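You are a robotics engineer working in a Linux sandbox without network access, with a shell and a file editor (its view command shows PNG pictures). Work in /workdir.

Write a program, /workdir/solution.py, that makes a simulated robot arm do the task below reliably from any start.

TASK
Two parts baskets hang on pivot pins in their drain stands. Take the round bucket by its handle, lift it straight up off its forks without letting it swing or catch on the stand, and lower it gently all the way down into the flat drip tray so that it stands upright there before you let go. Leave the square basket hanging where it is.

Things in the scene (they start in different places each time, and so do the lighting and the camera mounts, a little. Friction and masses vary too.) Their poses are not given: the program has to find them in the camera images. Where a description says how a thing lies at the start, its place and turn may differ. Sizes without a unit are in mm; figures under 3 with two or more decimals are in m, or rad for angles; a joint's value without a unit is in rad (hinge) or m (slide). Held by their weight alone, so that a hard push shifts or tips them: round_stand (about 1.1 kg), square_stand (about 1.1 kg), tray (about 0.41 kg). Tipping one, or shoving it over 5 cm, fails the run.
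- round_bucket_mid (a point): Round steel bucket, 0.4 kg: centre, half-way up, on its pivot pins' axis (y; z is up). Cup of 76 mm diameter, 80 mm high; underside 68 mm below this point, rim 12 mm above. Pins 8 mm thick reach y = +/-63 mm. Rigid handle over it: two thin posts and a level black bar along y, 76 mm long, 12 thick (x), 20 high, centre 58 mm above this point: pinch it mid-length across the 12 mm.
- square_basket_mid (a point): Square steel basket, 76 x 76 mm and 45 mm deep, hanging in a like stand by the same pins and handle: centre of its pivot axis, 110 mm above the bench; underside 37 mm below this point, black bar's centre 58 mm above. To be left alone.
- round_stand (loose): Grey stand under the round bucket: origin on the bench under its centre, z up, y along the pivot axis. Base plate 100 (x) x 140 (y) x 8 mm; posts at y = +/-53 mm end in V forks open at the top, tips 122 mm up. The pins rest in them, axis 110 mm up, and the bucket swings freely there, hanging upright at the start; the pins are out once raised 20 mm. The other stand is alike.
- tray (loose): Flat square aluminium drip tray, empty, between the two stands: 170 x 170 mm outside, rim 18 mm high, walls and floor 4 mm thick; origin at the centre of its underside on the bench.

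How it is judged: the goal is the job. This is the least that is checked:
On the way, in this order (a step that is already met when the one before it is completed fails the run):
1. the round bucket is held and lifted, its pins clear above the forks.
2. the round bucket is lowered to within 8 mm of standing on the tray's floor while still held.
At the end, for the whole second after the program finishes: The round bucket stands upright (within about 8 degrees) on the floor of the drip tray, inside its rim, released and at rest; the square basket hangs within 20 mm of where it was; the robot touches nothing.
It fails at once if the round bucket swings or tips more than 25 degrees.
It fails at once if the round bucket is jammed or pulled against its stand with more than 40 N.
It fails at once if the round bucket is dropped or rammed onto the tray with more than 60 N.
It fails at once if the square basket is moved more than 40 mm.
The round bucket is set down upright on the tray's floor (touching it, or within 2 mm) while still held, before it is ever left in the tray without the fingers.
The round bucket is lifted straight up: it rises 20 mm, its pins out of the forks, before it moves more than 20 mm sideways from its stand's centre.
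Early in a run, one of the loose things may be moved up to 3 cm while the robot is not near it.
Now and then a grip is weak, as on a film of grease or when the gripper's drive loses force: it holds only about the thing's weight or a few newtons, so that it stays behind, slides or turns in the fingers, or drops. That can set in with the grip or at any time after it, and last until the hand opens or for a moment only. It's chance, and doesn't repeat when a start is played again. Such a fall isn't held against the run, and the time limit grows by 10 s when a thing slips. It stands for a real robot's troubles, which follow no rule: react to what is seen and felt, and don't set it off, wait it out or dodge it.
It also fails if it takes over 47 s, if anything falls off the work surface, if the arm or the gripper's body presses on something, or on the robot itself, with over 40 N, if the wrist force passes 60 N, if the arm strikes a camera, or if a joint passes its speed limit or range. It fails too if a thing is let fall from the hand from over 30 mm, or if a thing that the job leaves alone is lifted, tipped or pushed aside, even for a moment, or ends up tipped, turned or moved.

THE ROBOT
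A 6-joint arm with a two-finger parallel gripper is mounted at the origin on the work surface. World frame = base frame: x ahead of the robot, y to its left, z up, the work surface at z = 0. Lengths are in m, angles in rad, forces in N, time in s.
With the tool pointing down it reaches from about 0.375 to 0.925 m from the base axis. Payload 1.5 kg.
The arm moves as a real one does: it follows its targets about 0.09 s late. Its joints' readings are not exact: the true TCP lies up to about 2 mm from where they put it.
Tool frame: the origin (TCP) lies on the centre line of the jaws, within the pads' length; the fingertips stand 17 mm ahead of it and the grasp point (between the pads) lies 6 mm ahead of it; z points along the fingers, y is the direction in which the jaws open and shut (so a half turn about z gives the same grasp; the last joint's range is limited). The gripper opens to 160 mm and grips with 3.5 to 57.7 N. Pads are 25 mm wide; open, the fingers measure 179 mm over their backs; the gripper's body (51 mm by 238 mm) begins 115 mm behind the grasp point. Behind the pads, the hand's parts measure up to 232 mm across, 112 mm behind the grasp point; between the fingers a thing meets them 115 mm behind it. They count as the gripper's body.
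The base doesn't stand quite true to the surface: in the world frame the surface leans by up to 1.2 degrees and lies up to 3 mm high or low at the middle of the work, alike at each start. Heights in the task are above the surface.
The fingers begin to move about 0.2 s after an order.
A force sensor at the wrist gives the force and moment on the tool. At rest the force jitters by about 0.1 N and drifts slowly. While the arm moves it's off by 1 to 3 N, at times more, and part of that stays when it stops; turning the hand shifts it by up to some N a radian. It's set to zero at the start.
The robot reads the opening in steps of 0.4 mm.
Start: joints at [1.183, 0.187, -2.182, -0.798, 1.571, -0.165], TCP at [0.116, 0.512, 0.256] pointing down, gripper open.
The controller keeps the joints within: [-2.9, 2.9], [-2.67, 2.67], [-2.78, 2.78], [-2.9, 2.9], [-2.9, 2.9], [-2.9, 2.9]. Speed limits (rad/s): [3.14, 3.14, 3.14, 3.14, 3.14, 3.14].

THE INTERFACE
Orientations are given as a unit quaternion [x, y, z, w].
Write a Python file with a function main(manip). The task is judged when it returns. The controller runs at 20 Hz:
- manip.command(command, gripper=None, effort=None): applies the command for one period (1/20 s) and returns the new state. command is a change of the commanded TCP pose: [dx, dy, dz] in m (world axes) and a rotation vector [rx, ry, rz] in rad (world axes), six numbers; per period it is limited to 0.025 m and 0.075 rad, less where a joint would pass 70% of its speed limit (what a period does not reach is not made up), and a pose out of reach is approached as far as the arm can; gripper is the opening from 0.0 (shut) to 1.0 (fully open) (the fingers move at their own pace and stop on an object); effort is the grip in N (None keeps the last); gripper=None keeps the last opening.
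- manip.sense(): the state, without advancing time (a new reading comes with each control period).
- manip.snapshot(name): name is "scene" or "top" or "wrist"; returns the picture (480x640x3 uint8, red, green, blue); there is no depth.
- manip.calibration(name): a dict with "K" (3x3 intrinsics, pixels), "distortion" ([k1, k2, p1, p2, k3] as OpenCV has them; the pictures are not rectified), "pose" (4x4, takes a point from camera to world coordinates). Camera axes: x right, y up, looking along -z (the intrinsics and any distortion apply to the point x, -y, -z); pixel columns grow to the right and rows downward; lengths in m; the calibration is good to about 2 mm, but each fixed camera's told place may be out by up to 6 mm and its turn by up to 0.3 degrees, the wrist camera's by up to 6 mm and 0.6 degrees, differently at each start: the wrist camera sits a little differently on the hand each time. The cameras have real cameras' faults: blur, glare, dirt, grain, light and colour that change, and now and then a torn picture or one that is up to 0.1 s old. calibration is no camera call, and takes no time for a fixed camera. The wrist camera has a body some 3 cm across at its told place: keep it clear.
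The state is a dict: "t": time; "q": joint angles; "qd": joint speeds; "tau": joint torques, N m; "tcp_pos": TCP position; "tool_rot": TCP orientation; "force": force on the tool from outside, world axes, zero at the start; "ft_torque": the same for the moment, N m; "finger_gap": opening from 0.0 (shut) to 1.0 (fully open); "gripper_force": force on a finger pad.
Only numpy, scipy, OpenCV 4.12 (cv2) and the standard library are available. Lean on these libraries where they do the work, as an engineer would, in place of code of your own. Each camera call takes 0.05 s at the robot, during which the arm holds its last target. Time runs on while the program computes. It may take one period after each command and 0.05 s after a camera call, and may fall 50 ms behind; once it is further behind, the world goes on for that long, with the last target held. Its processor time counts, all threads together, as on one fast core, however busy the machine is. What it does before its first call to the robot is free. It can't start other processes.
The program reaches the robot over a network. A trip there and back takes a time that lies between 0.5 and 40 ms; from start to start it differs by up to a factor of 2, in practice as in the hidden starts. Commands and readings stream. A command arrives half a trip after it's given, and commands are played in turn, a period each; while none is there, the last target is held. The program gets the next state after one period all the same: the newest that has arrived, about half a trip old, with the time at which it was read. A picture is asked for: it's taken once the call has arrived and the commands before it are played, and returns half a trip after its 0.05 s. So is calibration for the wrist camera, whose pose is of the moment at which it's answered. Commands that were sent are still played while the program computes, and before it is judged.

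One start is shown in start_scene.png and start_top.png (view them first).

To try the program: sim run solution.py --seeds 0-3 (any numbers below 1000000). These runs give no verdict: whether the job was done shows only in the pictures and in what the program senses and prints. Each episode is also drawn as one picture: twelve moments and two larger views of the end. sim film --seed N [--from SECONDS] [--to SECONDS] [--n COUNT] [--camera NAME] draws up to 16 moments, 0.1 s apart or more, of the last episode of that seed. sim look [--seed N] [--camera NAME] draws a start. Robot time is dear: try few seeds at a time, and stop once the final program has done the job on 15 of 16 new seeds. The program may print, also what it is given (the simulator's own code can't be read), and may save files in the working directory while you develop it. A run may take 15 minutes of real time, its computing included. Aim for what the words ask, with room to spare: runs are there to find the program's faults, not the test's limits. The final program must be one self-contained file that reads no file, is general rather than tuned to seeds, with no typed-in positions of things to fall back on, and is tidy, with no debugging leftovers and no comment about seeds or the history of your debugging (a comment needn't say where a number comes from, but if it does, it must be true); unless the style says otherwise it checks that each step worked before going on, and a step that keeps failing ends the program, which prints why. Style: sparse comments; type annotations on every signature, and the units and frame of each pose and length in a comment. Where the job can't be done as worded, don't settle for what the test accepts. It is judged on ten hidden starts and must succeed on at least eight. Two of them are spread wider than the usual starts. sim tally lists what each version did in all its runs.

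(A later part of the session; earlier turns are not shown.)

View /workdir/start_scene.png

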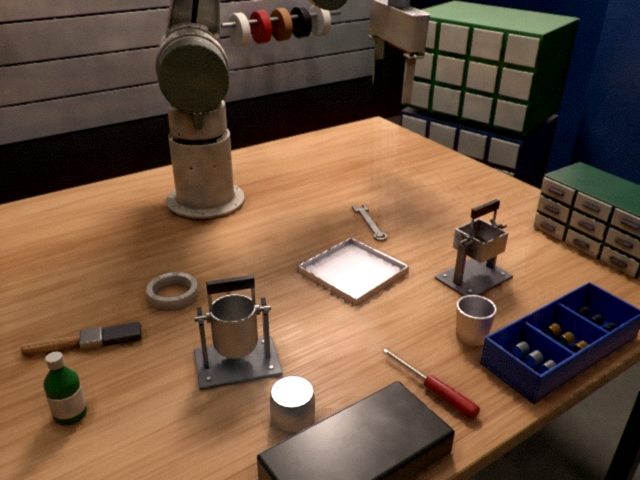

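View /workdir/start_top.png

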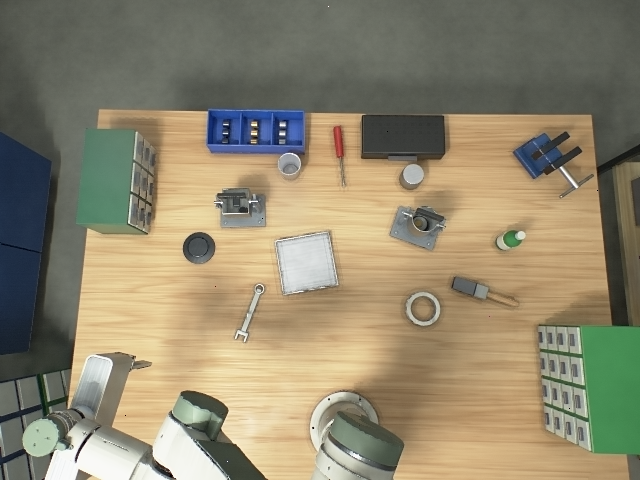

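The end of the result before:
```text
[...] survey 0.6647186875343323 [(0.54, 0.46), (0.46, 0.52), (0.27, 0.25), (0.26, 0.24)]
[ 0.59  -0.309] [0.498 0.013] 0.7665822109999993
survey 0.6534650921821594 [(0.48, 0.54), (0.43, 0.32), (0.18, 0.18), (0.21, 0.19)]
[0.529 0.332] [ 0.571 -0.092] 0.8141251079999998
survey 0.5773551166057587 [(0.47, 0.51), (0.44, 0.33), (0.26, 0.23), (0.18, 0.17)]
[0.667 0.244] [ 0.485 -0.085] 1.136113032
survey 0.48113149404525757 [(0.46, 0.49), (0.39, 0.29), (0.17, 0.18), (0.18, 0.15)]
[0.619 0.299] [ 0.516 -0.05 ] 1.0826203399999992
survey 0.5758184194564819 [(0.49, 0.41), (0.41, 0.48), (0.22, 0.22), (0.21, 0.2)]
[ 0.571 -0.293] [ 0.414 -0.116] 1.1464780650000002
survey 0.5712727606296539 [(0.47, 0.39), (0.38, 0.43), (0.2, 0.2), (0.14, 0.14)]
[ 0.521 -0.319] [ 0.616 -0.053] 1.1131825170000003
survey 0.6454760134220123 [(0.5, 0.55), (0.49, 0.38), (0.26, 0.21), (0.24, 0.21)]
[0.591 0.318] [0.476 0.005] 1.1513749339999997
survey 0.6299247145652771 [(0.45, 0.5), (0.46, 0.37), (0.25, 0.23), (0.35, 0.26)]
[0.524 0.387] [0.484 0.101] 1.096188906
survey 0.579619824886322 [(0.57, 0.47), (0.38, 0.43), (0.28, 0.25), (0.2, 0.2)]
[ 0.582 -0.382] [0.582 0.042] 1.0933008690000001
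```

```bash
cd /workdir; cat solution.py task1.py rec.py > dev.py; time sim run dev.py --seeds 0-1
```

```text
seed 0: ran (22.71 s, 0.77 s of it while the program computed)
  peaks (forces smoothed over 0.04 s; joint_speed as a share of its limit): {'wrist_N': 7.88, 'joint_speed': 0.21}
  printed:
    pads 1.0 [ 3.1 -2.4  2.2 -5.   1.2  6.3]
    survey 0.6258968412876129 [(0.47, 0.36), (0.44, 0.5), (0.25, 0.23), (0.2, 0.21)]
    0.9667
      reach 3.82 [ -1.8  -6.2  -7.3 -18.1   7.4  -0.9]
    search 0.57 [642. 322.   0.] [-15.   0.  -0.] bar [642. 322. 168.]
    refine 0.68 [641.5 321.2  -8.8] [-15.23  -0.     0.42] bar [641.5 320.  159.2]
    search 0.57 [642. 322.   0.] [-15.   0.  -0.] bar [642. 322. 168.]
    refine 0.67 [641.4 321.7  -8.4] [-15.15  -0.05   0.47] bar [641.3 320.3 159.6]
      reach 5.72 [-1.   0.7 -0.6 -0.   1.6  1.2]
      reach 6.03 [-0.8  0.4 -0.7 -0.   1.8  0.7]
      reach 6.33 [ 1.  -0.5  0.5  0.2 -1.8 -1. ]
      reach 6.62 [ 1.1 -0.5  0.9  0.5 -2.4 -1.1]
    mid 0.63 [641.8 321.5  -7. ] [-14.83  -0.14   0.77] bar [641.4 319.2 161. ]
      reach 7.44 [-1.1  0.3 -0.4 -0.4  2.   0.9]
      reach 7.74 [-0.9  0.3 -0.9 -0.7  1.7  0.8]
      reach 8.04 [ 0.6  0.3  0.3  0.4 -1.5  0.1]
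      reach 8.34 [ 1.  -0.2  0.8  0.7 -2.1 -0.7]
    low 0.65 [642.1 321.3  -5.5] [-14.74  -0.21   0.76] bar [641.5 319.1 162.5]
    bucket only 0.63 [644.9 320.   -7.8] [-14.15  -1.14   1.09] bar [641.5 316.8 160.1]
      reach 8.71 [-0.2 -0.7  0.3 -0.3  0.4 -0.7]
      reach 9.01 [-0.8 -0.4 -1.3 -0.6  2.6 -0.3]
      reach 9.31 [ 0.1  0.7 -0.1  0.3 -0.1  0.8]
      reach 9.61 [ 0.6  0.9  1.1  0.9 -2.3  0.9]
    inhand 0.72 [ -7.4   4.5   4.6 -20.8 -50.2  -1.5]
    inhand 0.66 [ -1.1   3.7   4.4 -15.7   6.1  -6.5]
    inhand 0.6 [ -0.9   4.2   3.4 -18.2  -1.3  -7.2]
    inhand 0.65 [ -1.5   3.7   4.3 -13.5  -5.   -5.3]
    tray 0.6 [ 529. -137.    0.] [ 0.  0. -0.] bar [ 529. -137.  168.]
    tray 0.78 [ 528.  -140.9   -5.2] [-0.33  0.08 -0.39] bar [ 528.3 -139.8  162.8]
    inhand 0.61 [ -3.    4.3   3.8 -19.2 -21.   -8.4]
    contact 34 [ 2.778 -1.331  3.468] [-2.003  0.691 13.055]
    inhand 0.59 [ -1.9   4.1   3.9 -17.5  -6.6  -7.6]
    saved data/run_21333_5093.pkl t 21.3417
seed 1: ran (23.56 s, 0.55 s of it while the program computed)
  peaks (forces smoothed over 0.04 s; joint_speed as a share of its limit): {'wrist_N': 8.96, 'joint_speed': 0.21}
  printed:
    pads 1.0 [ 2.2  3.   1.2 -4.   0.9  2.9]
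    survey 0.605536937713623 [(0.5, 0.54), (0.52, 0.42), (0.27, 0.26), (0.25, 0.23)]
    0.7583
      reach 5.71 [-2.4 -5.9 -7.6 19.3  2.  -0.5]
    search 0.41 [ 472. -373.    0.] [19.  0. -0.] bar [ 472. -373.  168.]
    refine 0.78 [ 473.9 -372.1   -6. ] [16.82 -0.83  0.24] bar [ 471.5 -372.8  162. ]
    search 0.41 [ 472. -373.    0.] [19.  0. -0.] bar [ 472. -373.  168.]
    refine 0.77 [ 474.  -371.9   -6.3] [16.84 -0.84  0.27] bar [ 471.5 -372.7  161.7]
      reach 7.68 [-0.1  0.9 -0.8  1.7  1.1  0.9]
      reach 7.98 [ 0.2  0.  -0.2  0.2  0.3  0.2]
    mid 0.74 [ 473.7 -372.4   -6.1] [16.57 -0.93 -0.02] bar [ 471.  -372.4  161.9]
      reach 8.95 [-0.2 -0.6  0.6 -1.  -0.7 -0.9]
      reach 9.25 [-0.1 -0.5  0.2 -0.4 -0.6 -0.7]
      reach 9.55 [ 0.2 -0.1  0.2 -0.3 -0.5  0.2]
    low 0.73 [ 473.6 -372.7   -3.7] [16.57 -0.89 -0.09] bar [ 471.  -372.4  164.3]
    bucket only 0.79 [ 473.6 -372.    -3.9] [16.89 -0.82  0.34] bar [ 471.2 -373.   164.1]
      reach 10.07 [ 0.2  0.6 -0.3  0.5  0.7  0.9]
      reach 10.37 [ 0.3  0.5 -0.1  0.1  0.   1. ]
      reach 10.67 [-0.4 -0.5  0.1 -0.1 -0.2 -1. ]
      reach 10.97 [-0.4 -0.5  0.2 -0.2 -0.2 -1.1]
    inhand 0.79 [ -2.4  -0.6   9.9   6.9 -12.3  -4.4]
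    inhand 0.71 [ -2.2  -0.9   9.9   8.2 -11.5  -4.7]
    inhand 0.8 [ 0.5  0.3 -2.7 -3.7 -8.5 -0.7]
    inhand 0.8 [-0.1 -0.  -0.9 -3.3 -8.1  1.9]
    tray 0.55 [591. -36.   0.] [-15.   0.  -0.] bar [591. -36. 168.]
    tray 0.74 [591.5 -35.1   0.5] [-14.52  -1.57  -0.75] bar [586.9 -32.9 168.4]
    inhand 0.8 [  0.1   0.4  -3.4  -3.7 -11.6  -3.7]
    contact 40 [2.512 0.196 0.653] [-2.339  0.105 12.254]
    inhand 0.58 [-0.   1.8  7.  -9.1 -3.1 -2.1]
    saved data/run_21337_5094.pkl t 22.1917
seed 0 drawn, picture: /workdir/pics/film_14_0.png
seed 1 drawn, picture: /workdir/pics/film_14_1.png
2 run

real	0m50.221s
user	0m0.047s
sys	0m0.012s
```

View /workdir/pics/film_14_0.png

```bash
cd /workdir; cat > t4.py <<'E'
import pickle,sys,cv2,numpy as np
rows=[]
for f in sys.argv[1:]:
    d=pickle.load(open(f,'rb'))
    P=[p[90:410,160:560,::-1] for n,p,s in d['pics'] if n=='wrist']
    P=[P[i] for i in (1,3,4,5,6,8,9,11)]
    P=[cv2.resize(p,None,fx=1.25,fy=1.25) for p in P]
    rows+=[np.hstack(P[:4]),np.hstack(P[4:])]
cv2.imwrite('m.png',np.vstack(rows))
E
python3 t4.py data/run_*; python3 - <<'E'
import pickle,numpy as np
np.set_printoptions(precision=2,suppress=True,linewidth=160)
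d=pickle.load(open('/workdir/data/run_21333_5093.pkl','rb'))
for c,g,e,s in d['log']:
    if 3.7<s['t']<6.7 or 9<s['t']<12.3 or 17.5<s['t']<20.8: print(round(s['t'],2),c[:3]*1e3,g,e,s['tcp_pos']*1e3,s['force'],s['ft_torque'],round(s['finger_gap']*160,1),round(s['gripper_force'],1),round(np.abs(s['qd']).max(),3))
E
```

View /workdir/m.png

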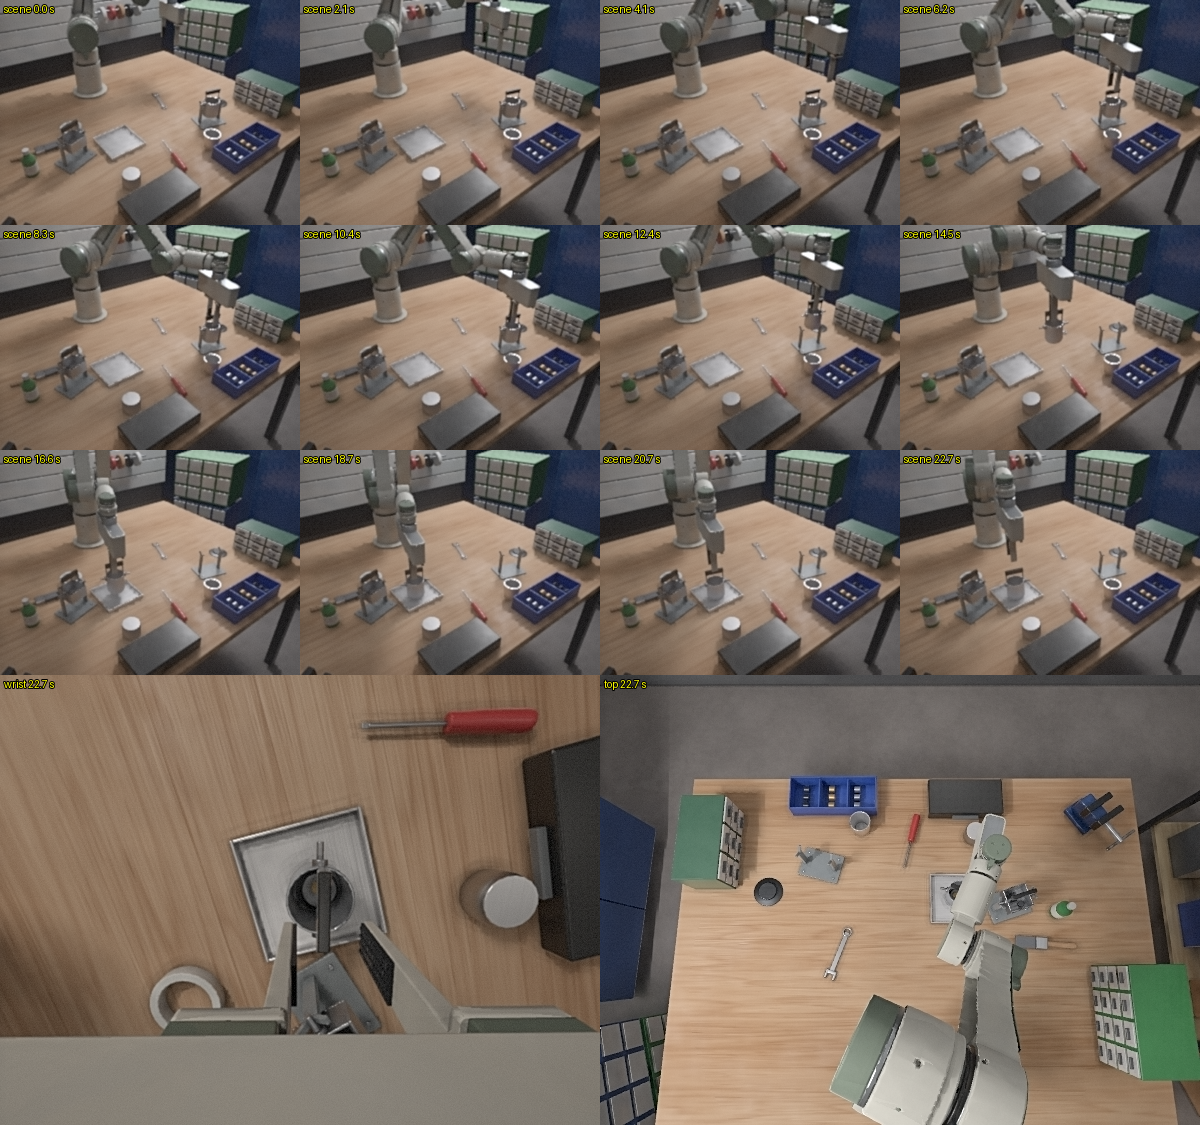

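```text
3.72 [0. 0. 0.] None None [644.02 331.72 272.25] [ 0.05 -0.33 -0.38] [-0.08 -0.   -0.  ] 160.1 0.0 0.01
3.77 [0. 0. 0.] None None [643.86 332.08 272.34] [-0.25  0.01 -0.25] [-0.05  0.04 -0.  ] 160.1 0.0 0.01
3.82 [0. 0. 0.] None None [643.78 332.22 272.32] [-0.13  0.33 -0.27] [-0.03  0.04  0.  ] 160.1 0.0 0.005
4.08 [0. 0. 0.] 0.27499999999999997 None [644.01 331.91 272.36] [-0.06 -0.23 -0.29] [-0.07  0.02 -0.  ] 160.1 0.0 0.001
4.12 [0. 0. 0.] None None [643.97 332.07 272.44] [-0.2  -0.13 -0.3 ] [-0.05  0.03  0.  ] 160.1 0.0 0.005
4.17 [0. 0. 0.] None None [643.95 332.17 272.47] [-0.27  0.13 -0.23] [-0.03  0.03  0.  ] 160.1 0.0 0.001
4.22 [0. 0. 0.] None None [644.03 332.04 272.47] [-0.07 -0.22 -0.23] [-0.06  0.02 -0.  ] 160.1 0.0 0.003
4.28 [0. 0. 0.] None None [644.04 331.99 272.45] [-0.06 -0.15 -0.21] [-0.06  0.02  0.  ] 156.6 0.0 0.002
4.33 [0. 0. 0.] None None [643.98 332.11 272.46] [-0.27  0.   -0.41] [-0.05  0.04  0.  ] 149.0 0.0 0.002
4.38 [0. 0. 0.] None None [644.01 332.1  272.49] [-0.19  0.05 -0.24] [-0.05  0.03 -0.  ] 139.5 0.0 0.002
4.42 [0. 0. 0.] None None [644.06 331.97 272.47] [-0.22 -0.07 -0.29] [-0.05  0.03 -0.  ] 129.6 0.0 0.003
4.47 [0. 0. 0.] None None [644.09 331.87 272.44] [-0.13  0.08 -0.43] [-0.05  0.03  0.  ] 119.7 0.0 0.002
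4.53 [0. 0. 0.] None None [644.13 331.8  272.46] [-0.14  0.07 -0.31] [-0.05  0.03  0.  ] 109.8 0.0 0.002
4.58 [0. 0. 0.] None None [644.18 331.73 272.49] [-0.17 -0.05 -0.32] [-0.06  0.03 -0.  ] 99.5 0.0 0.001
4.62 [0. 0. 0.] None None [644.19 331.71 272.47] [-0.22 -0.15 -0.32] [-0.06  0.03 -0.  ] 89.2 0.0 0.001
4.67 [0. 0. 0.] None None [644.21 331.67 272.46] [-0.19 -0.04 -0.43] [-0.06  0.03 -0.  ] 79.3 0.0 0.001
4.72 [0. 0. 0.] None None [644.21 331.66 272.47] [-0.07 -0.05 -0.33] [-0.05  0.03 -0.01] 69.0 0.0 0.001
4.78 [0. 0. 0.] None None [644.23 331.64 272.48] [-0.23 -0.14 -0.27] [-0.06  0.03  0.  ] 58.7 0.0 0.001
4.83 [0. 0. 0.] None None [644.24 331.65 272.47] [-0.23 -0.03 -0.4 ] [-0.06  0.03 -0.  ] 49.9 0.0 0.002
4.88 [0. 0. 0.] None None [644.28 331.65 272.53] [-0.14 -0.12 -0.33] [-0.06  0.03  0.  ] 46.1 0.0 0.001
4.92 [-0.04 -0.21 -1.2 ] None None [644.3  331.66 272.57] [-0.16 -0.09 -0.31] [-0.06  0.03 -0.  ] 44.6 0.0 0.001
4.97 [-0.12 -0.62 -3.53] None None [644.32 331.65 272.56] [-0.37 -0.15 -0.51] [-0.06  0.06  0.  ] 44.2 0.0 0.017
5.03 [-0.19 -0.98 -5.62] None None [645.05 331.77 272.49] [-0.14  0.09  0.52] [-0.04  0.04  0.  ] 44.2 0.0 0.169
5.08 [-0.25 -1.27 -7.32] None None [646.07 331.63 270.72] [ 0.19 -0.02  1.7 ] [-0.02  0.    0.  ] 44.2 0.0 0.268
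5.12 [-0.3  -1.48 -8.53] None None [646.09 330.7  265.28] [-0.65  0.14  1.61] [-0.02 -0.   -0.  ] 43.8 0.0 0.318
5.17 [-0.32 -1.59 -9.15] None None [645.08 329.02 256.42] [-0.27 -1.07  0.23] [-0.04  0.03  0.  ] 43.8 0.0 0.358
5.22 [-0.32 -1.59 -9.15] None None [643.8  327.08 246.12] [ 0.51 -0.77 -0.31] [-0.05  0.03 -0.  ] 43.8 0.0 0.404
5.28 [-0.31 -1.48 -8.53] None None [642.93 325.22 235.92] [-0.18 -0.72 -0.62] [-0.05  0.03 -0.  ] 43.8 0.0 0.427
5.33 [-0.27 -1.27 -7.32] None None [642.33 323.47 226.23] [-0.16 -0.12 -1.16] [-0.04  0.02 -0.01] 43.8 0.0 0.407
5.38 [-0.21 -0.97 -5.62] None None [641.72 321.82 217.2 ] [-0.17  0.01 -0.82] [-0.05  0.01 -0.  ] 43.8 0.0 0.354
5.42 [-0.13 -0.61 -3.53] None None [641.07 320.38 209.37] [-0.32 -0.13 -1.49] [-0.06  0.02 -0.  ] 43.8 0.0 0.281
5.47 [-0.04 -0.21 -1.2 ] None None [640.51 319.25 203.31] [-0.27 -0.33 -1.58] [-0.06  0.01 -0.  ] 43.8 0.0 0.195
5.53 [0. 0. 0.] None None [640.23 318.6  199.78] [-0.26 -0.55 -1.77] [-0.06  0.02 -0.  ] 43.8 0.0 0.101
5.58 [0. 0. 0.] None None [640.51 318.57 199.11] [-0.36 -0.33 -1.7 ] [-0.07  0.04  0.  ] 43.8 0.0 0.046
5.62 [0. 0. 0.] None None [641.54 319.12 200.71] [-0.27  0.13  0.02] [-0.03  0.01 -0.01] 43.8 0.0 0.05
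5.67 [0. 0. 0.] None None [642.28 319.47 202.01] [0.38 0.16 0.7 ] [-0.03 -0.01  0.  ] 43.8 0.0 0.015
5.72 [0. 0. 0.] None None [642.24 319.29 202.19] [ 0.01 -0.35 -0.14] [-0.05  0.01  0.01] 43.8 0.0 0.007
5.78 [-0.24  0.16 -0.15] None None [642.19 319.23 202.2 ] [-0.08 -0.36 -0.3 ] [-0.06  0.02  0.  ] 43.8 0.0 0.004
5.83 [-0.48  0.33 -0.29] None None [642.25 319.39 202.4 ] [-0.05 -0.12 -0.2 ] [-0.03  0.01  0.  ] 43.8 0.0 0.003
5.88 [-0.24  0.16 -0.15] None None [642.28 319.35 202.44] [-0.06 -0.17 -0.12] [-0.04  0.02  0.  ] 43.8 0.0 0.002
5.92 [0. 0. 0.] None None [642.25 319.26 202.33] [ 0.1  -0.18 -0.26] [-0.05  0.01  0.  ] 43.8 0.0 0.003
5.97 [0. 0. 0.] None None [642.17 319.34 202.29] [-0.02 -0.21 -0.27] [-0.05  0.01  0.  ] 43.8 0.0 0.004
6.03 [0. 0. 0.] None None [642.05 319.53 202.32] [-0.03  0.02 -0.1 ] [-0.04  0.02  0.  ] 43.8 0.0 0.005
6.08 [-0.19  0.11 -0.18] None None [641.85 319.6  202.18] [-0.07 -0.02 -0.13] [-0.03  0.02 -0.01] 43.8 0.0 0.007
6.12 [-0.39  0.21 -0.35] None None [641.55 319.64 201.91] [-0.05 -0.09 -0.34] [-0.04  0.01 -0.  ] 43.8 0.0 0.007
6.17 [-0.19  0.11 -0.18] None None [641.19 319.8  201.69] [-0.09 -0.21 -0.14] [-0.05  0.01 -0.01] 43.8 0.0 0.008
6.22 [0. 0. 0.] None None [640.77 320.11 201.48] [-0.19 -0.29 -0.32] [-0.04  0.01 -0.  ] 43.8 0.0 0.01
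6.28 [0. 0. 0.] None None [640.41 320.36 201.25] [-0.22 -0.01 -0.36] [-0.03  0.02 -0.  ] 43.8 0.0 0.006
6.33 [0. 0. 0.] None None [640.25 320.45 201.15] [-0.11 -0.17 -0.3 ] [-0.04  0.01 -0.  ] 43.8 0.0 0.001
6.38 [ 0.26 -0.12  0.12] None None [640.27 320.44 201.19] [ 0.09 -0.04 -0.45] [-0.04  0.01 -0.  ] 43.8 0.0 0.001
6.42 [ 0.52 -0.25  0.23] None None [640.28 320.44 201.19] [-0.06 -0.12 -0.4 ] [-0.04  0.    0.  ] 43.8 0.0 0.001
6.47 [ 0.26 -0.12  0.12] None None [640.26 320.45 201.16] [-0.13  0.05 -0.15] [-0.04  0.01 -0.  ] 43.8 0.0 0.003
6.53 [0. 0. 0.] None None [640.26 320.45 201.06] [-0.07 -0.12 -0.3 ] [-0.04  0.   -0.01] 43.8 0.0 0.005
6.58 [0. 0. 0.] None None [640.21 320.42 200.88] [-0.15 -0.15 -0.35] [-0.05  0.01 -0.  ] 43.8 0.0 0.005
6.62 [0. 0. 0.] None None [640.15 320.4  200.68] [-0.15 -0.07 -0.31] [-0.04  0.01 -0.  ] 43.8 0.0 0.004
9.01 [0. 0. 0.] None None [642.31 319.65 155.72] [-0.08 -0.16 -0.03] [-0.06  0.02  0.01] 43.8 0.0 0.004
9.06 [-0.2  -0.1  -0.31] None None [642.29 319.5  155.64] [-0.24 -0.16 -0.24] [-0.06  0.02  0.  ] 43.8 0.0 0.004
9.11 [-0.39 -0.21 -0.63] None None [642.18 319.34 155.5 ] [-0.3  -0.19 -0.23] [-0.05  0.02  0.  ] 43.8 0.0 0.01
9.16 [-0.2  -0.1  -0.31] None None [642.   319.12 155.28] [-0.01 -0.04 -0.15] [-0.05  0.03 -0.  ] 43.8 0.0 0.013
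9.21 [0. 0. 0.] None None [641.76 318.83 154.97] [-0.31 -0.37 -0.37] [-0.05  0.02  0.  ] 43.8 0.0 0.012
9.26 [0. 0. 0.] None None [641.56 318.58 154.69] [-0.2  -0.22 -0.27] [-0.05  0.03  0.  ] 43.8 0.0 0.007
9.31 [0. 0. 0.] None None [641.44 318.48 154.57] [-0.15 -0.3  -0.26] [-0.06  0.03 -0.  ] 43.8 0.0 0.003
9.36 [ 0.02  0.19 -0.03] None None [641.46 318.46 154.61] [-0.13 -0.   -0.21] [-0.05  0.02 -0.  ] 43.8 0.0 0.002
9.41 [ 0.05  0.37 -0.05] None None [641.47 318.45 154.61] [-0.12 -0.06 -0.04] [-0.05  0.02 -0.  ] 43.8 0.0 0.002
9.46 [ 0.02  0.19 -0.03] None None [641.45 318.46 154.5 ] [-0.06 -0.09  0.03] [-0.05  0.01  0.  ] 43.8 0.0 0.007
9.51 [0. 0. 0.] None None [641.28 318.42 154.11] [-0.13 -0.02 -0.2 ] [-0.04  0.01 -0.  ] 43.8 0.0 0.01
9.56 [0. 0. 0.] None None [641.07 318.34 153.62] [ 0.01 -0.06 -0.34] [-0.04  0.02  0.  ] 43.8 0.0 0.009
9.61 [0. 0. 0.] None None [640.98 318.33 153.38] [-0.   -0.21 -0.26] [-0.04  0.03  0.  ] 43.8 0.0 0.003
9.66 [0. 0. 0.] 0.0 10.0 [641.   318.38 153.36] [-0.08 -0.24 -0.19] [-0.04  0.02  0.  ] 43.8 0.0 0.003
9.71 [0. 0. 0.] None None [641.06 318.44 153.42] [-0.11 -0.11 -0.3 ] [-0.05  0.02 -0.  ] 43.8 0.0 0.005
9.76 [0. 0. 0.] None None [641.18 318.45 153.51] [-0.09 -0.25 -0.16] [-0.05  0.02  0.  ] 43.8 0.0 0.005
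9.81 [0. 0. 0.] None None [641.29 318.5  153.61] [-0.15 -0.26 -0.14] [-0.05  0.02 -0.  ] 43.8 0.0 0.004
9.86 [0. 0. 0.] None None [641.34 318.53 153.66] [-0.27 -0.18 -0.21] [-0.05  0.02  0.  ] 40.8 0.0 0.003
9.91 [0. 0. 0.] None None [641.37 318.55 153.67] [-0.16 -0.23 -0.18] [-0.05  0.03  0.  ] 32.8 0.0 0.002
9.96 [0. 0. 0.] None None [641.38 318.53 153.65] [-0.09 -0.25 -0.12] [-0.06  0.03 -0.  ] 23.6 0.0 0.002
10.01 [0. 0. 0.] None None [641.41 318.56 153.67] [-0.17 -0.23 -0.11] [-0.05  0.03  0.  ] 13.7 0.0 0.001
10.06 [0. 0. 0.] None None [641.37 318.63 153.65] [-0.01 -0.03 -0.38] [-0.05  0.02 -0.02] 11.1 10.0 0.011
10.11 [0. 0. 0.] None None [641.35 318.64 153.66] [-0.34 -0.5  -0.02] [-0.13  0.05 -0.03] 11.1 10.0 0.003
10.16 [0. 0. 0.] None None [641.36 318.64 153.67] [-0.22 -0.62  0.02] [-0.15  0.05 -0.03] 11.1 10.0 0.001
10.21 [0. 0. 0.] None None [641.35 318.66 153.67] [-0.26 -0.79 -0.05] [-0.18  0.04 -0.03] 11.1 10.0 0.003
10.26 [0. 0. 0.] None None [641.35 318.65 153.67] [-0.36 -0.92  0.01] [-0.2   0.04 -0.03] 11.1 10.0 0.002
10.31 [0. 0. 0.] None None [641.34 318.66 153.66] [-0.24 -1.15 -0.11] [-0.23  0.04 -0.03] 11.1 10.0 0.002
10.36 [0. 0. 0.] None None [641.33 318.67 153.67] [-0.23 -1.25  0.07] [-0.25  0.04 -0.03] 11.1 10.0 0.002
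10.41 [0. 0. 0.] 0.0 40.0 [641.36 318.68 153.69] [-0.28 -1.22 -0.03] [-0.26  0.03 -0.04] 11.1 40.0 0.002
10.46 [0. 0. 0.] None None [641.34 318.68 153.66] [-0.16 -1.31  0.06] [-0.28  0.02 -0.04] 11.1 40.0 0.002
10.51 [0. 0. 0.] None None [641.34 318.69 153.67] [-0.18 -1.33 -0.  ] [-0.28  0.02 -0.04] 11.1 40.0 0.001
10.56 [0. 0. 0.] None None [641.35 318.69 153.68] [-0.26 -1.37  0.08] [-0.3   0.01 -0.04] 11.1 40.0 0.002
10.61 [0. 0. 0.] None None [641.35 318.71 153.69] [-0.18 -1.48 -0.12] [-0.3   0.01 -0.04] 11.1 40.0 0.002
10.66 [0. 0. 0.] None None [641.34 318.7  153.68] [ 0.01 -1.53 -0.05] [-0.31 -0.   -0.04] 11.1 40.0 0.001
10.71 [0. 0. 0.] None None [641.35 318.7  153.69] [-0.07 -1.51 -0.19] [-0.32 -0.01 -0.04] 11.1 40.0 0.002
10.76 [0. 0. 0.] None None [641.34 318.72 153.68] [-0.11 -1.59 -0.11] [-0.33 -0.01 -0.05] 11.1 40.0 0.001
10.81 [0. 0. 0.] None None [641.33 318.74 153.68] [-0.08 -1.54 -0.05] [-0.32 -0.02 -0.04] 11.1 40.0 0.001
10.92 [0.   0.   0.31] None None [641.35 318.73 153.69] [-0.02 -1.56 -0.12] [-0.33 -0.02 -0.03] 11.1 40.0 0.001
10.97 [0.  0.  0.9] None None [641.34 318.73 153.69] [ 0.1  -1.44 -0.08] [-0.32 -0.08 -0.04] 11.1 40.0 0.007
11.02 [0.   0.   1.46] None None [641.3  318.72 153.69] [ 1.08 -1.17 -0.66] [-0.23 -0.31 -0.04] 11.1 40.0 0.028
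11.07 [0.   0.   1.96] None None [641.11 318.65 153.84] [ 3.24  0.03 -3.61] [-0.01 -0.87 -0.07] 11.1 40.0 0.065
11.12 [0.   0.   2.37] None None [640.41 318.36 154.42] [ 1.62 -0.89 -4.71] [-0.15 -0.52 -0.06] 11.1 40.0 0.113
11.17 [0.   0.   2.67] None None [639.49 318.37 155.66] [ 0.16 -0.39 -5.74] [-0.15 -0.17 -0.03] 11.1 40.0 0.128
11.22 [0.   0.   2.86] None None [638.58 318.8  157.6 ] [-1.11  0.36 -6.98] [-0.03  0.13  0.01] 11.1 40.0 0.124
11.27 [0.   0.   2.93] None None [638.64 318.99 160.65] [-0.77 -0.04 -6.14] [-0.08  0.09  0.  ] 11.1 40.0 0.11
11.32 [0.   0.   2.86] None None [639.46 319.17 164.67] [-0.57 -0.47 -5.64] [-0.08  0.03  0.01] 11.1 40.0 0.118
11.37 [0.   0.   2.67] None None [640.44 319.37 168.89] [ 0.1  -0.39 -5.14] [-0.1  -0.06 -0.  ] 11.1 40.0 0.115
11.42 [0.   0.   2.37] None None [640.98 319.62 172.64] [ 0.15 -0.59 -5.38] [-0.07 -0.04 -0.  ] 11.1 40.0 0.122
11.47 [0.   0.   1.96] None None [641.12 319.81 175.67] [-0.01  0.   -5.4 ] [-0.04 -0.01 -0.  ] 11.1 40.0 0.116
11.52 [0.   0.   1.46] None None [641.11 319.68 177.98] [-0.11 -0.12 -5.29] [-0.07  0.01 -0.01] 11.1 40.0 0.1
11.57 [0.  0.  0.9] None None [641.08 319.51 179.75] [-0.14 -0.14 -5.11] [-0.11  0.01  0.  ] 11.1 40.0 0.074
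11.62 [0.   0.   0.31] None None [641.04 319.53 181.04] [-0.23 -0.25 -5.06] [-0.08  0.01 -0.  ] 11.1 40.0 0.048
11.67 [0. 0. 0.] None None [641.05 319.62 181.82] [-0.14 -0.15 -4.85] [-0.06  0.01 -0.  ] 11.1 40.0 0.021
11.72 [0. 0. 0.] None None [641.07 319.59 182.02] [-0.01 -0.03 -5.  ] [-0.06 -0.   -0.  ] 11.1 40.0 0.007
11.77 [0. 0. 0.] None None [640.92 319.42 181.72] [ 0.09 -0.26 -5.41] [-0.08 -0.02  0.  ] 11.1 40.0 0.011
11.82 [0. 0. 0.] None None [640.67 319.28 181.41] [-0.23 -0.41 -5.96] [-0.12  0.06 -0.  ] 11.1 40.0 0.008
11.93 [0.   0.   0.76] None None [640.9  319.46 181.8 ] [ 0.11 -0.08 -5.09] [-0.06 -0.02 -0.  ] 11.1 40.0 0.004
11.97 [0.   0.   2.26] None None [640.87 319.37 181.71] [ 0.33 -0.26 -5.44] [-0.07 -0.04 -0.  ] 11.1 40.0 0.022
12.03 [0.   0.   3.66] None None [640.34 319.17 181.63] [ 0.33 -0.16 -6.53] [-0.05 -0.06  0.  ] 11.1 40.0 0.108
12.07 [0.  0.  4.9] None None [639.47 318.83 182.72] [-0.22 -0.13 -7.43] [-0.13  0.08  0.  ] 11.1 40.0 0.17
12.12 [0.   0.   5.92] None None [639.11 318.78 186.04] [-0.19 -0.45 -7.51] [-0.1  0.1 -0. ] 11.1 40.0 0.209
12.18 [0.   0.   6.68] None None [639.55 318.93 191.77] [-0.19 -0.26 -7.23] [-0.09  0.06  0.  ] 11.1 40.0 0.245
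12.22 [0.   0.   7.16] None None [640.42 319.22 199.19] [-0.05 -0.19 -5.73] [-0.08 -0.    0.  ] 11.1 40.0 0.287
12.28 [0.   0.   7.32] None None [641.22 319.49 207.39] [ 0.01  0.5  -5.59] [-0.06 -0.02 -0.  ] 11.1 40.0 0.323
17.52 [ 0.   0.  -0.5] None None [ 527.38 -143.28  131.16] [-0.29 -0.05 -5.23] [-0.09  0.03 -0.  ] 11.1 40.0 0.033
17.57 [ 0.   0.  -0.5] None None [ 527.51 -143.25  130.77] [-0.02  0.02 -5.33] [-0.07 -0.03 -0.  ] 11.1 40.0 0.038
17.62 [ 0.   0.  -0.5] None None [ 527.42 -143.31  130.1 ] [ 0.01 -0.07 -5.51] [-0.1  0.  -0. ] 11.1 40.0 0.037
17.68 [ 0.   0.  -0.5] None None [ 527.24 -143.24  129.27] [-0.33 -0.07 -5.53] [-0.1   0.01 -0.  ] 11.1 40.0 0.038
17.73 [ 0.   0.  -0.5] None None [ 527.11 -143.1   128.49] [-0.4   0.11 -5.58] [-0.06  0.01  0.  ] 11.1 40.0 0.036
17.77 [ 0.   0.  -0.5] None None [ 527.05 -143.12  127.83] [-0.17  0.07 -5.51] [-0.07  0.02 -0.01] 11.1 40.0 0.036
17.82 [ 0.   0.  -0.5] None None [ 527.06 -143.16  127.25] [ 0.01 -0.16 -5.34] [-0.09  0.01  0.  ] 11.1 40.0 0.037
17.88 [ 0.   0.  -0.5] None None [ 527.11 -143.13  126.73] [ 0.    0.08 -5.47] [-0.07  0.    0.  ] 11.1 40.0 0.034
17.93 [ 0.   0.  -0.5] None None [ 527.13 -143.13  126.21] [-0.03  0.16 -5.3 ] [-0.07 -0.   -0.  ] 11.1 40.0 0.034
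17.98 [ 0.   0.  -0.5] None None [ 527.11 -143.17  125.69] [-0.17  0.07 -5.18] [-0.09  0.01  0.01] 11.1 40.0 0.031
18.02 [ 0.   0.  -0.5] None None [ 527.11 -143.14  125.16] [-0.05 -0.06 -5.25] [-0.08  0.01  0.  ] 11.1 40.0 0.034
18.07 [ 0.   0.  -0.5] None None [ 527.11 -143.13  124.65] [ 0.05  0.13 -5.2 ] [-0.07  0.   -0.  ] 11.1 40.0 0.032
18.12 [ 0.   0.  -0.5] None None [ 527.1  -143.14  124.14] [-0.05 -0.04 -5.3 ] [-0.08  0.01 -0.01] 11.1 40.0 0.033
18.18 [ 0.   0.  -0.5] None None [ 527.1  -143.15  123.64] [ 0.06 -0.13 -5.45] [-0.09  0.   -0.01] 11.1 40.0 0.031
18.23 [ 0.   0.  -0.5] None None [ 527.11 -143.14  123.14] [-0.08 -0.31 -5.31] [-0.08  0.   -0.  ] 11.1 40.0 0.034
18.27 [ 0.   0.  -0.5] None None [ 527.11 -143.14  122.63] [-0.11 -0.11 -5.33] [-0.08  0.   -0.  ] 11.1 40.0 0.032
18.32 [ 0.   0.  -0.5] None None [ 527.11 -143.16  122.14] [ 0.08 -0.18 -5.16] [-0.09 -0.   -0.  ] 11.1 40.0 0.031
18.38 [ 0.   0.  -0.5] None None [ 527.11 -143.14  121.62] [ 0.   -0.02 -5.11] [-0.08  0.    0.  ] 11.1 40.0 0.032
18.43 [ 0.   0.  -0.5] None None [ 527.11 -143.14  121.13] [-0.15 -0.06 -5.12] [-0.08  0.01 -0.  ] 11.1 40.0 0.034
18.48 [ 0.   0.  -0.5] None None [ 527.11 -143.15  120.64] [ 0.03 -0.19 -5.33] [-0.08  0.01  0.  ] 11.1 40.0 0.032
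18.52 [ 0.   0.  -0.5] None None [ 527.1  -143.15  120.13] [-0.08 -0.2  -5.16] [-0.09  0.01 -0.01] 11.1 40.0 0.033
18.57 [ 0.   0.  -0.5] None None [ 527.1  -143.13  119.63] [-0.11 -0.07 -5.09] [-0.08  0.   -0.  ] 11.1 40.0 0.031
18.62 [ 0.   0.  -0.5] None None [ 527.11 -143.13  119.12] [-0.17  0.05 -5.5 ] [-0.08  0.01 -0.  ] 11.1 40.0 0.033
18.68 [ 0.   0.  -0.5] None None [ 527.11 -143.14  118.63] [ 0.06 -0.09 -5.26] [-0.07  0.01 -0.  ] 11.1 40.0 0.032
18.73 [ 0.   0.  -0.5] None None [ 527.11 -143.14  118.13] [-0.09 -0.   -5.3 ] [-0.08  0.01  0.  ] 11.1 40.0 0.033
18.77 [ 0.   0.  -0.5] None None [ 527.11 -143.16  117.64] [-0.09 -0.11 -5.22] [-0.08  0.   -0.  ] 11.1 40.0 0.031
18.82 [ 0.   0.  -0.5] None None [ 527.11 -143.14  117.13] [-0.07  0.1  -5.31] [-0.08  0.01 -0.  ] 11.1 40.0 0.032
18.88 [ 0.   0.  -0.5] None None [ 527.11 -143.14  116.62] [-0.09  0.02 -5.36] [-0.08  0.01 -0.  ] 11.1 40.0 0.033
18.93 [ 0.   0.  -0.5] None None [ 527.11 -143.15  116.14] [ 0.07 -0.15 -5.3 ] [-0.08  0.01 -0.01] 11.1 40.0 0.031
18.98 [ 0.   0.  -0.5] None None [ 527.2  -143.22  115.76] [-1.51 -0.22 -1.97] [0.01 0.24 0.01] 11.1 40.0 0.07
19.02 [ 0.   0.  -0.5] None None [ 527.68 -143.39  115.7 ] [-0.15 -0.17 -2.69] [-0.07  0.01 -0.  ] 11.1 40.0 0.038
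19.07 [ 0.   0.  -0.5] None None [ 528.1  -143.55  115.64] [-0.98 -0.05 -0.38] [0.01 0.13 0.01] 11.1 40.0 0.045
19.12 [ 0.   0.  -0.5] None None [ 528.55 -143.73  115.6 ] [-1.4   0.13  2.5 ] [0.06 0.21 0.02] 11.1 40.0 0.047
19.18 [0. 0. 0.] None None [ 528.99 -143.92  115.53] [-1.83  0.61  5.2 ] [0.12 0.28 0.02] 11.1 40.0 0.044
19.23 [0. 0. 0.] None None [ 529.33 -144.06  115.5 ] [-1.95  0.6   7.61] [0.16 0.32 0.01] 11.1 40.0 0.02
19.27 [0. 0. 0.] None None [ 529.4  -144.11  115.5 ] [-2.25  0.7   7.91] [0.17 0.37 0.02] 11.1 40.0 0.002
19.32 [0. 0. 0.] None None [ 529.39 -144.1   115.5 ] [-2.12  0.73  7.48] [0.16 0.36 0.02] 11.1 40.0 0.002
19.38 [0. 0. 0.] None None [ 529.4  -144.09  115.5 ] [-2.23  0.69  7.56] [0.18 0.36 0.02] 11.1 40.0 0.001
19.43 [0. 0. 0.] None None [ 529.39 -144.1   115.5 ] [-2.13  0.69  7.59] [0.16 0.37 0.02] 11.1 40.0 0.001
19.48 [0. 0. 0.] None None [ 529.39 -144.09  115.5 ] [-2.15  0.64  7.46] [0.16 0.35 0.01] 11.1 40.0 0.001
19.52 [0. 0. 0.] None None [ 529.39 -144.1   115.5 ] [-2.05  0.55  7.59] [0.17 0.37 0.02] 11.1 40.0 0.001
19.64 [0. 0. 0.] 0.27499999999999997 None [ 529.4  -144.11  115.5 ] [-2.17  0.77  7.66] [0.17 0.36 0.02] 11.1 40.0 0.001
19.69 [0. 0. 0.] None None [ 529.4  -144.09  115.5 ] [-2.05  0.63  7.62] [0.16 0.36 0.02] 11.1 40.0 0.001
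19.74 [0. 0. 0.] None None [ 529.4  -144.1   115.51] [-2.21  0.6   7.62] [0.17 0.36 0.01] 11.1 40.0 0.0
19.79 [0. 0. 0.] None None [ 529.4 -144.1  115.5] [-2.17  0.73  7.64] [0.17 0.36 0.02] 11.1 40.0 0.001
19.84 [0. 0. 0.] None None [ 528.81 -143.89  114.84] [ 0.08 -0.34 -0.44] [-0.06 -0.01 -0.01] 14.5 0.0 0.03
19.89 [0. 0. 0.] None None [ 527.81 -143.51  113.89] [-0.77 -0.19 -0.95] [-0.05  0.06 -0.  ] 22.1 0.0 0.016
19.94 [0. 0. 0.] None None [ 527.72 -143.37  113.79] [-0.01 -0.07 -0.11] [-0.05  0.   -0.01] 31.2 0.0 0.005
19.99 [0. 0. 0.] None None [ 527.64 -143.34  113.69] [ 0.09 -0.06 -0.09] [-0.05  0.02 -0.  ] 39.3 0.0 0.008
20.04 [0. 0. 0.] None None [ 527.48 -143.32  113.56] [-0.19 -0.12 -0.16] [-0.05  0.02 -0.  ] 42.3 0.0 0.008
20.09 [0. 0. 0.] None None [ 527.46 -143.25  113.52] [ 0.02  0.02 -0.15] [-0.04  0.02 -0.  ] 43.4 0.0 0.004
20.14 [0. 0. 0.] None None [ 527.39 -143.24  113.46] [-0.11 -0.17 -0.12] [-0.05  0.01 -0.  ] 43.8 0.0 0.004
20.19 [0. 0. 0.] None None [ 527.36 -143.24  113.43] [ 0.03 -0.06 -0.11] [-0.05  0.01 -0.  ] 43.8 0.0 0.001
20.24 [-0.    0.    0.96] None None [ 527.32 -143.18  113.39] [-0.08  0.03 -0.03] [-0.04  0.01 -0.  ] 43.8 0.0 0.006
20.29 [0.   0.   2.85] None None [ 527.09 -143.11  113.24] [ 0.33 -0.14  0.01] [-0.06 -0.03  0.  ] 43.8 0.0 0.057
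20.34 [0.   0.   4.62] None None [ 525.98 -142.73  113.2 ] [ 0.2  -0.37 -1.38] [-0.06  0.01 -0.  ] 43.8 0.0 0.175
20.39 [0.   0.   6.22] None None [ 524.72 -142.13  114.97] [-0.31  0.08 -1.81] [-0.05  0.03  0.  ] 43.8 0.0 0.267
20.44 [0.   0.   7.58] None None [ 524.3  -141.85  119.49] [-0.37  0.55 -1.57] [-0.03  0.03 -0.  ] 43.8 0.0 0.359
20.49 [0.   0.   8.64] None None [ 524.66 -142.07  126.37] [-0.69 -0.16 -1.25] [-0.05  0.01  0.01] 43.8 0.0 0.447
20.54 [0.   0.   9.38] None None [ 525.08 -142.24  134.59] [-0.01 -0.1  -0.53] [-0.06 -0.01  0.  ] 43.8 0.0 0.537
20.59 [0.   0.   9.75] None None [ 525.3  -142.29  143.7 ] [ 0.54 -0.16 -1.13] [-0.05  0.   -0.  ] 43.8 0.0 0.603
20.64 [0.   0.   9.75] None None [ 525.48 -142.39  153.49] [ 0.1  -0.58 -0.83] [-0.06  0.01 -0.  ] 43.8 0.0 0.639
20.69 [0.   0.   9.38] None None [ 525.68 -142.45  163.66] [ 0.55 -0.01 -0.82] [-0.05  0.01  0.01] 43.8 0.0 0.653
20.74 [0.   0.   8.64] None None [ 525.92 -142.53  173.83] [-0.84 -0.19 -0.95] [-0.05  0.01  0.  ] 43.8 0.0 0.64
20.79 [0.   0.   7.58] None None [ 526.15 -142.64  183.58] [-0.32 -0.53  0.13] [-0.05  0.02 -0.  ] 43.8 0.0 0.601
```

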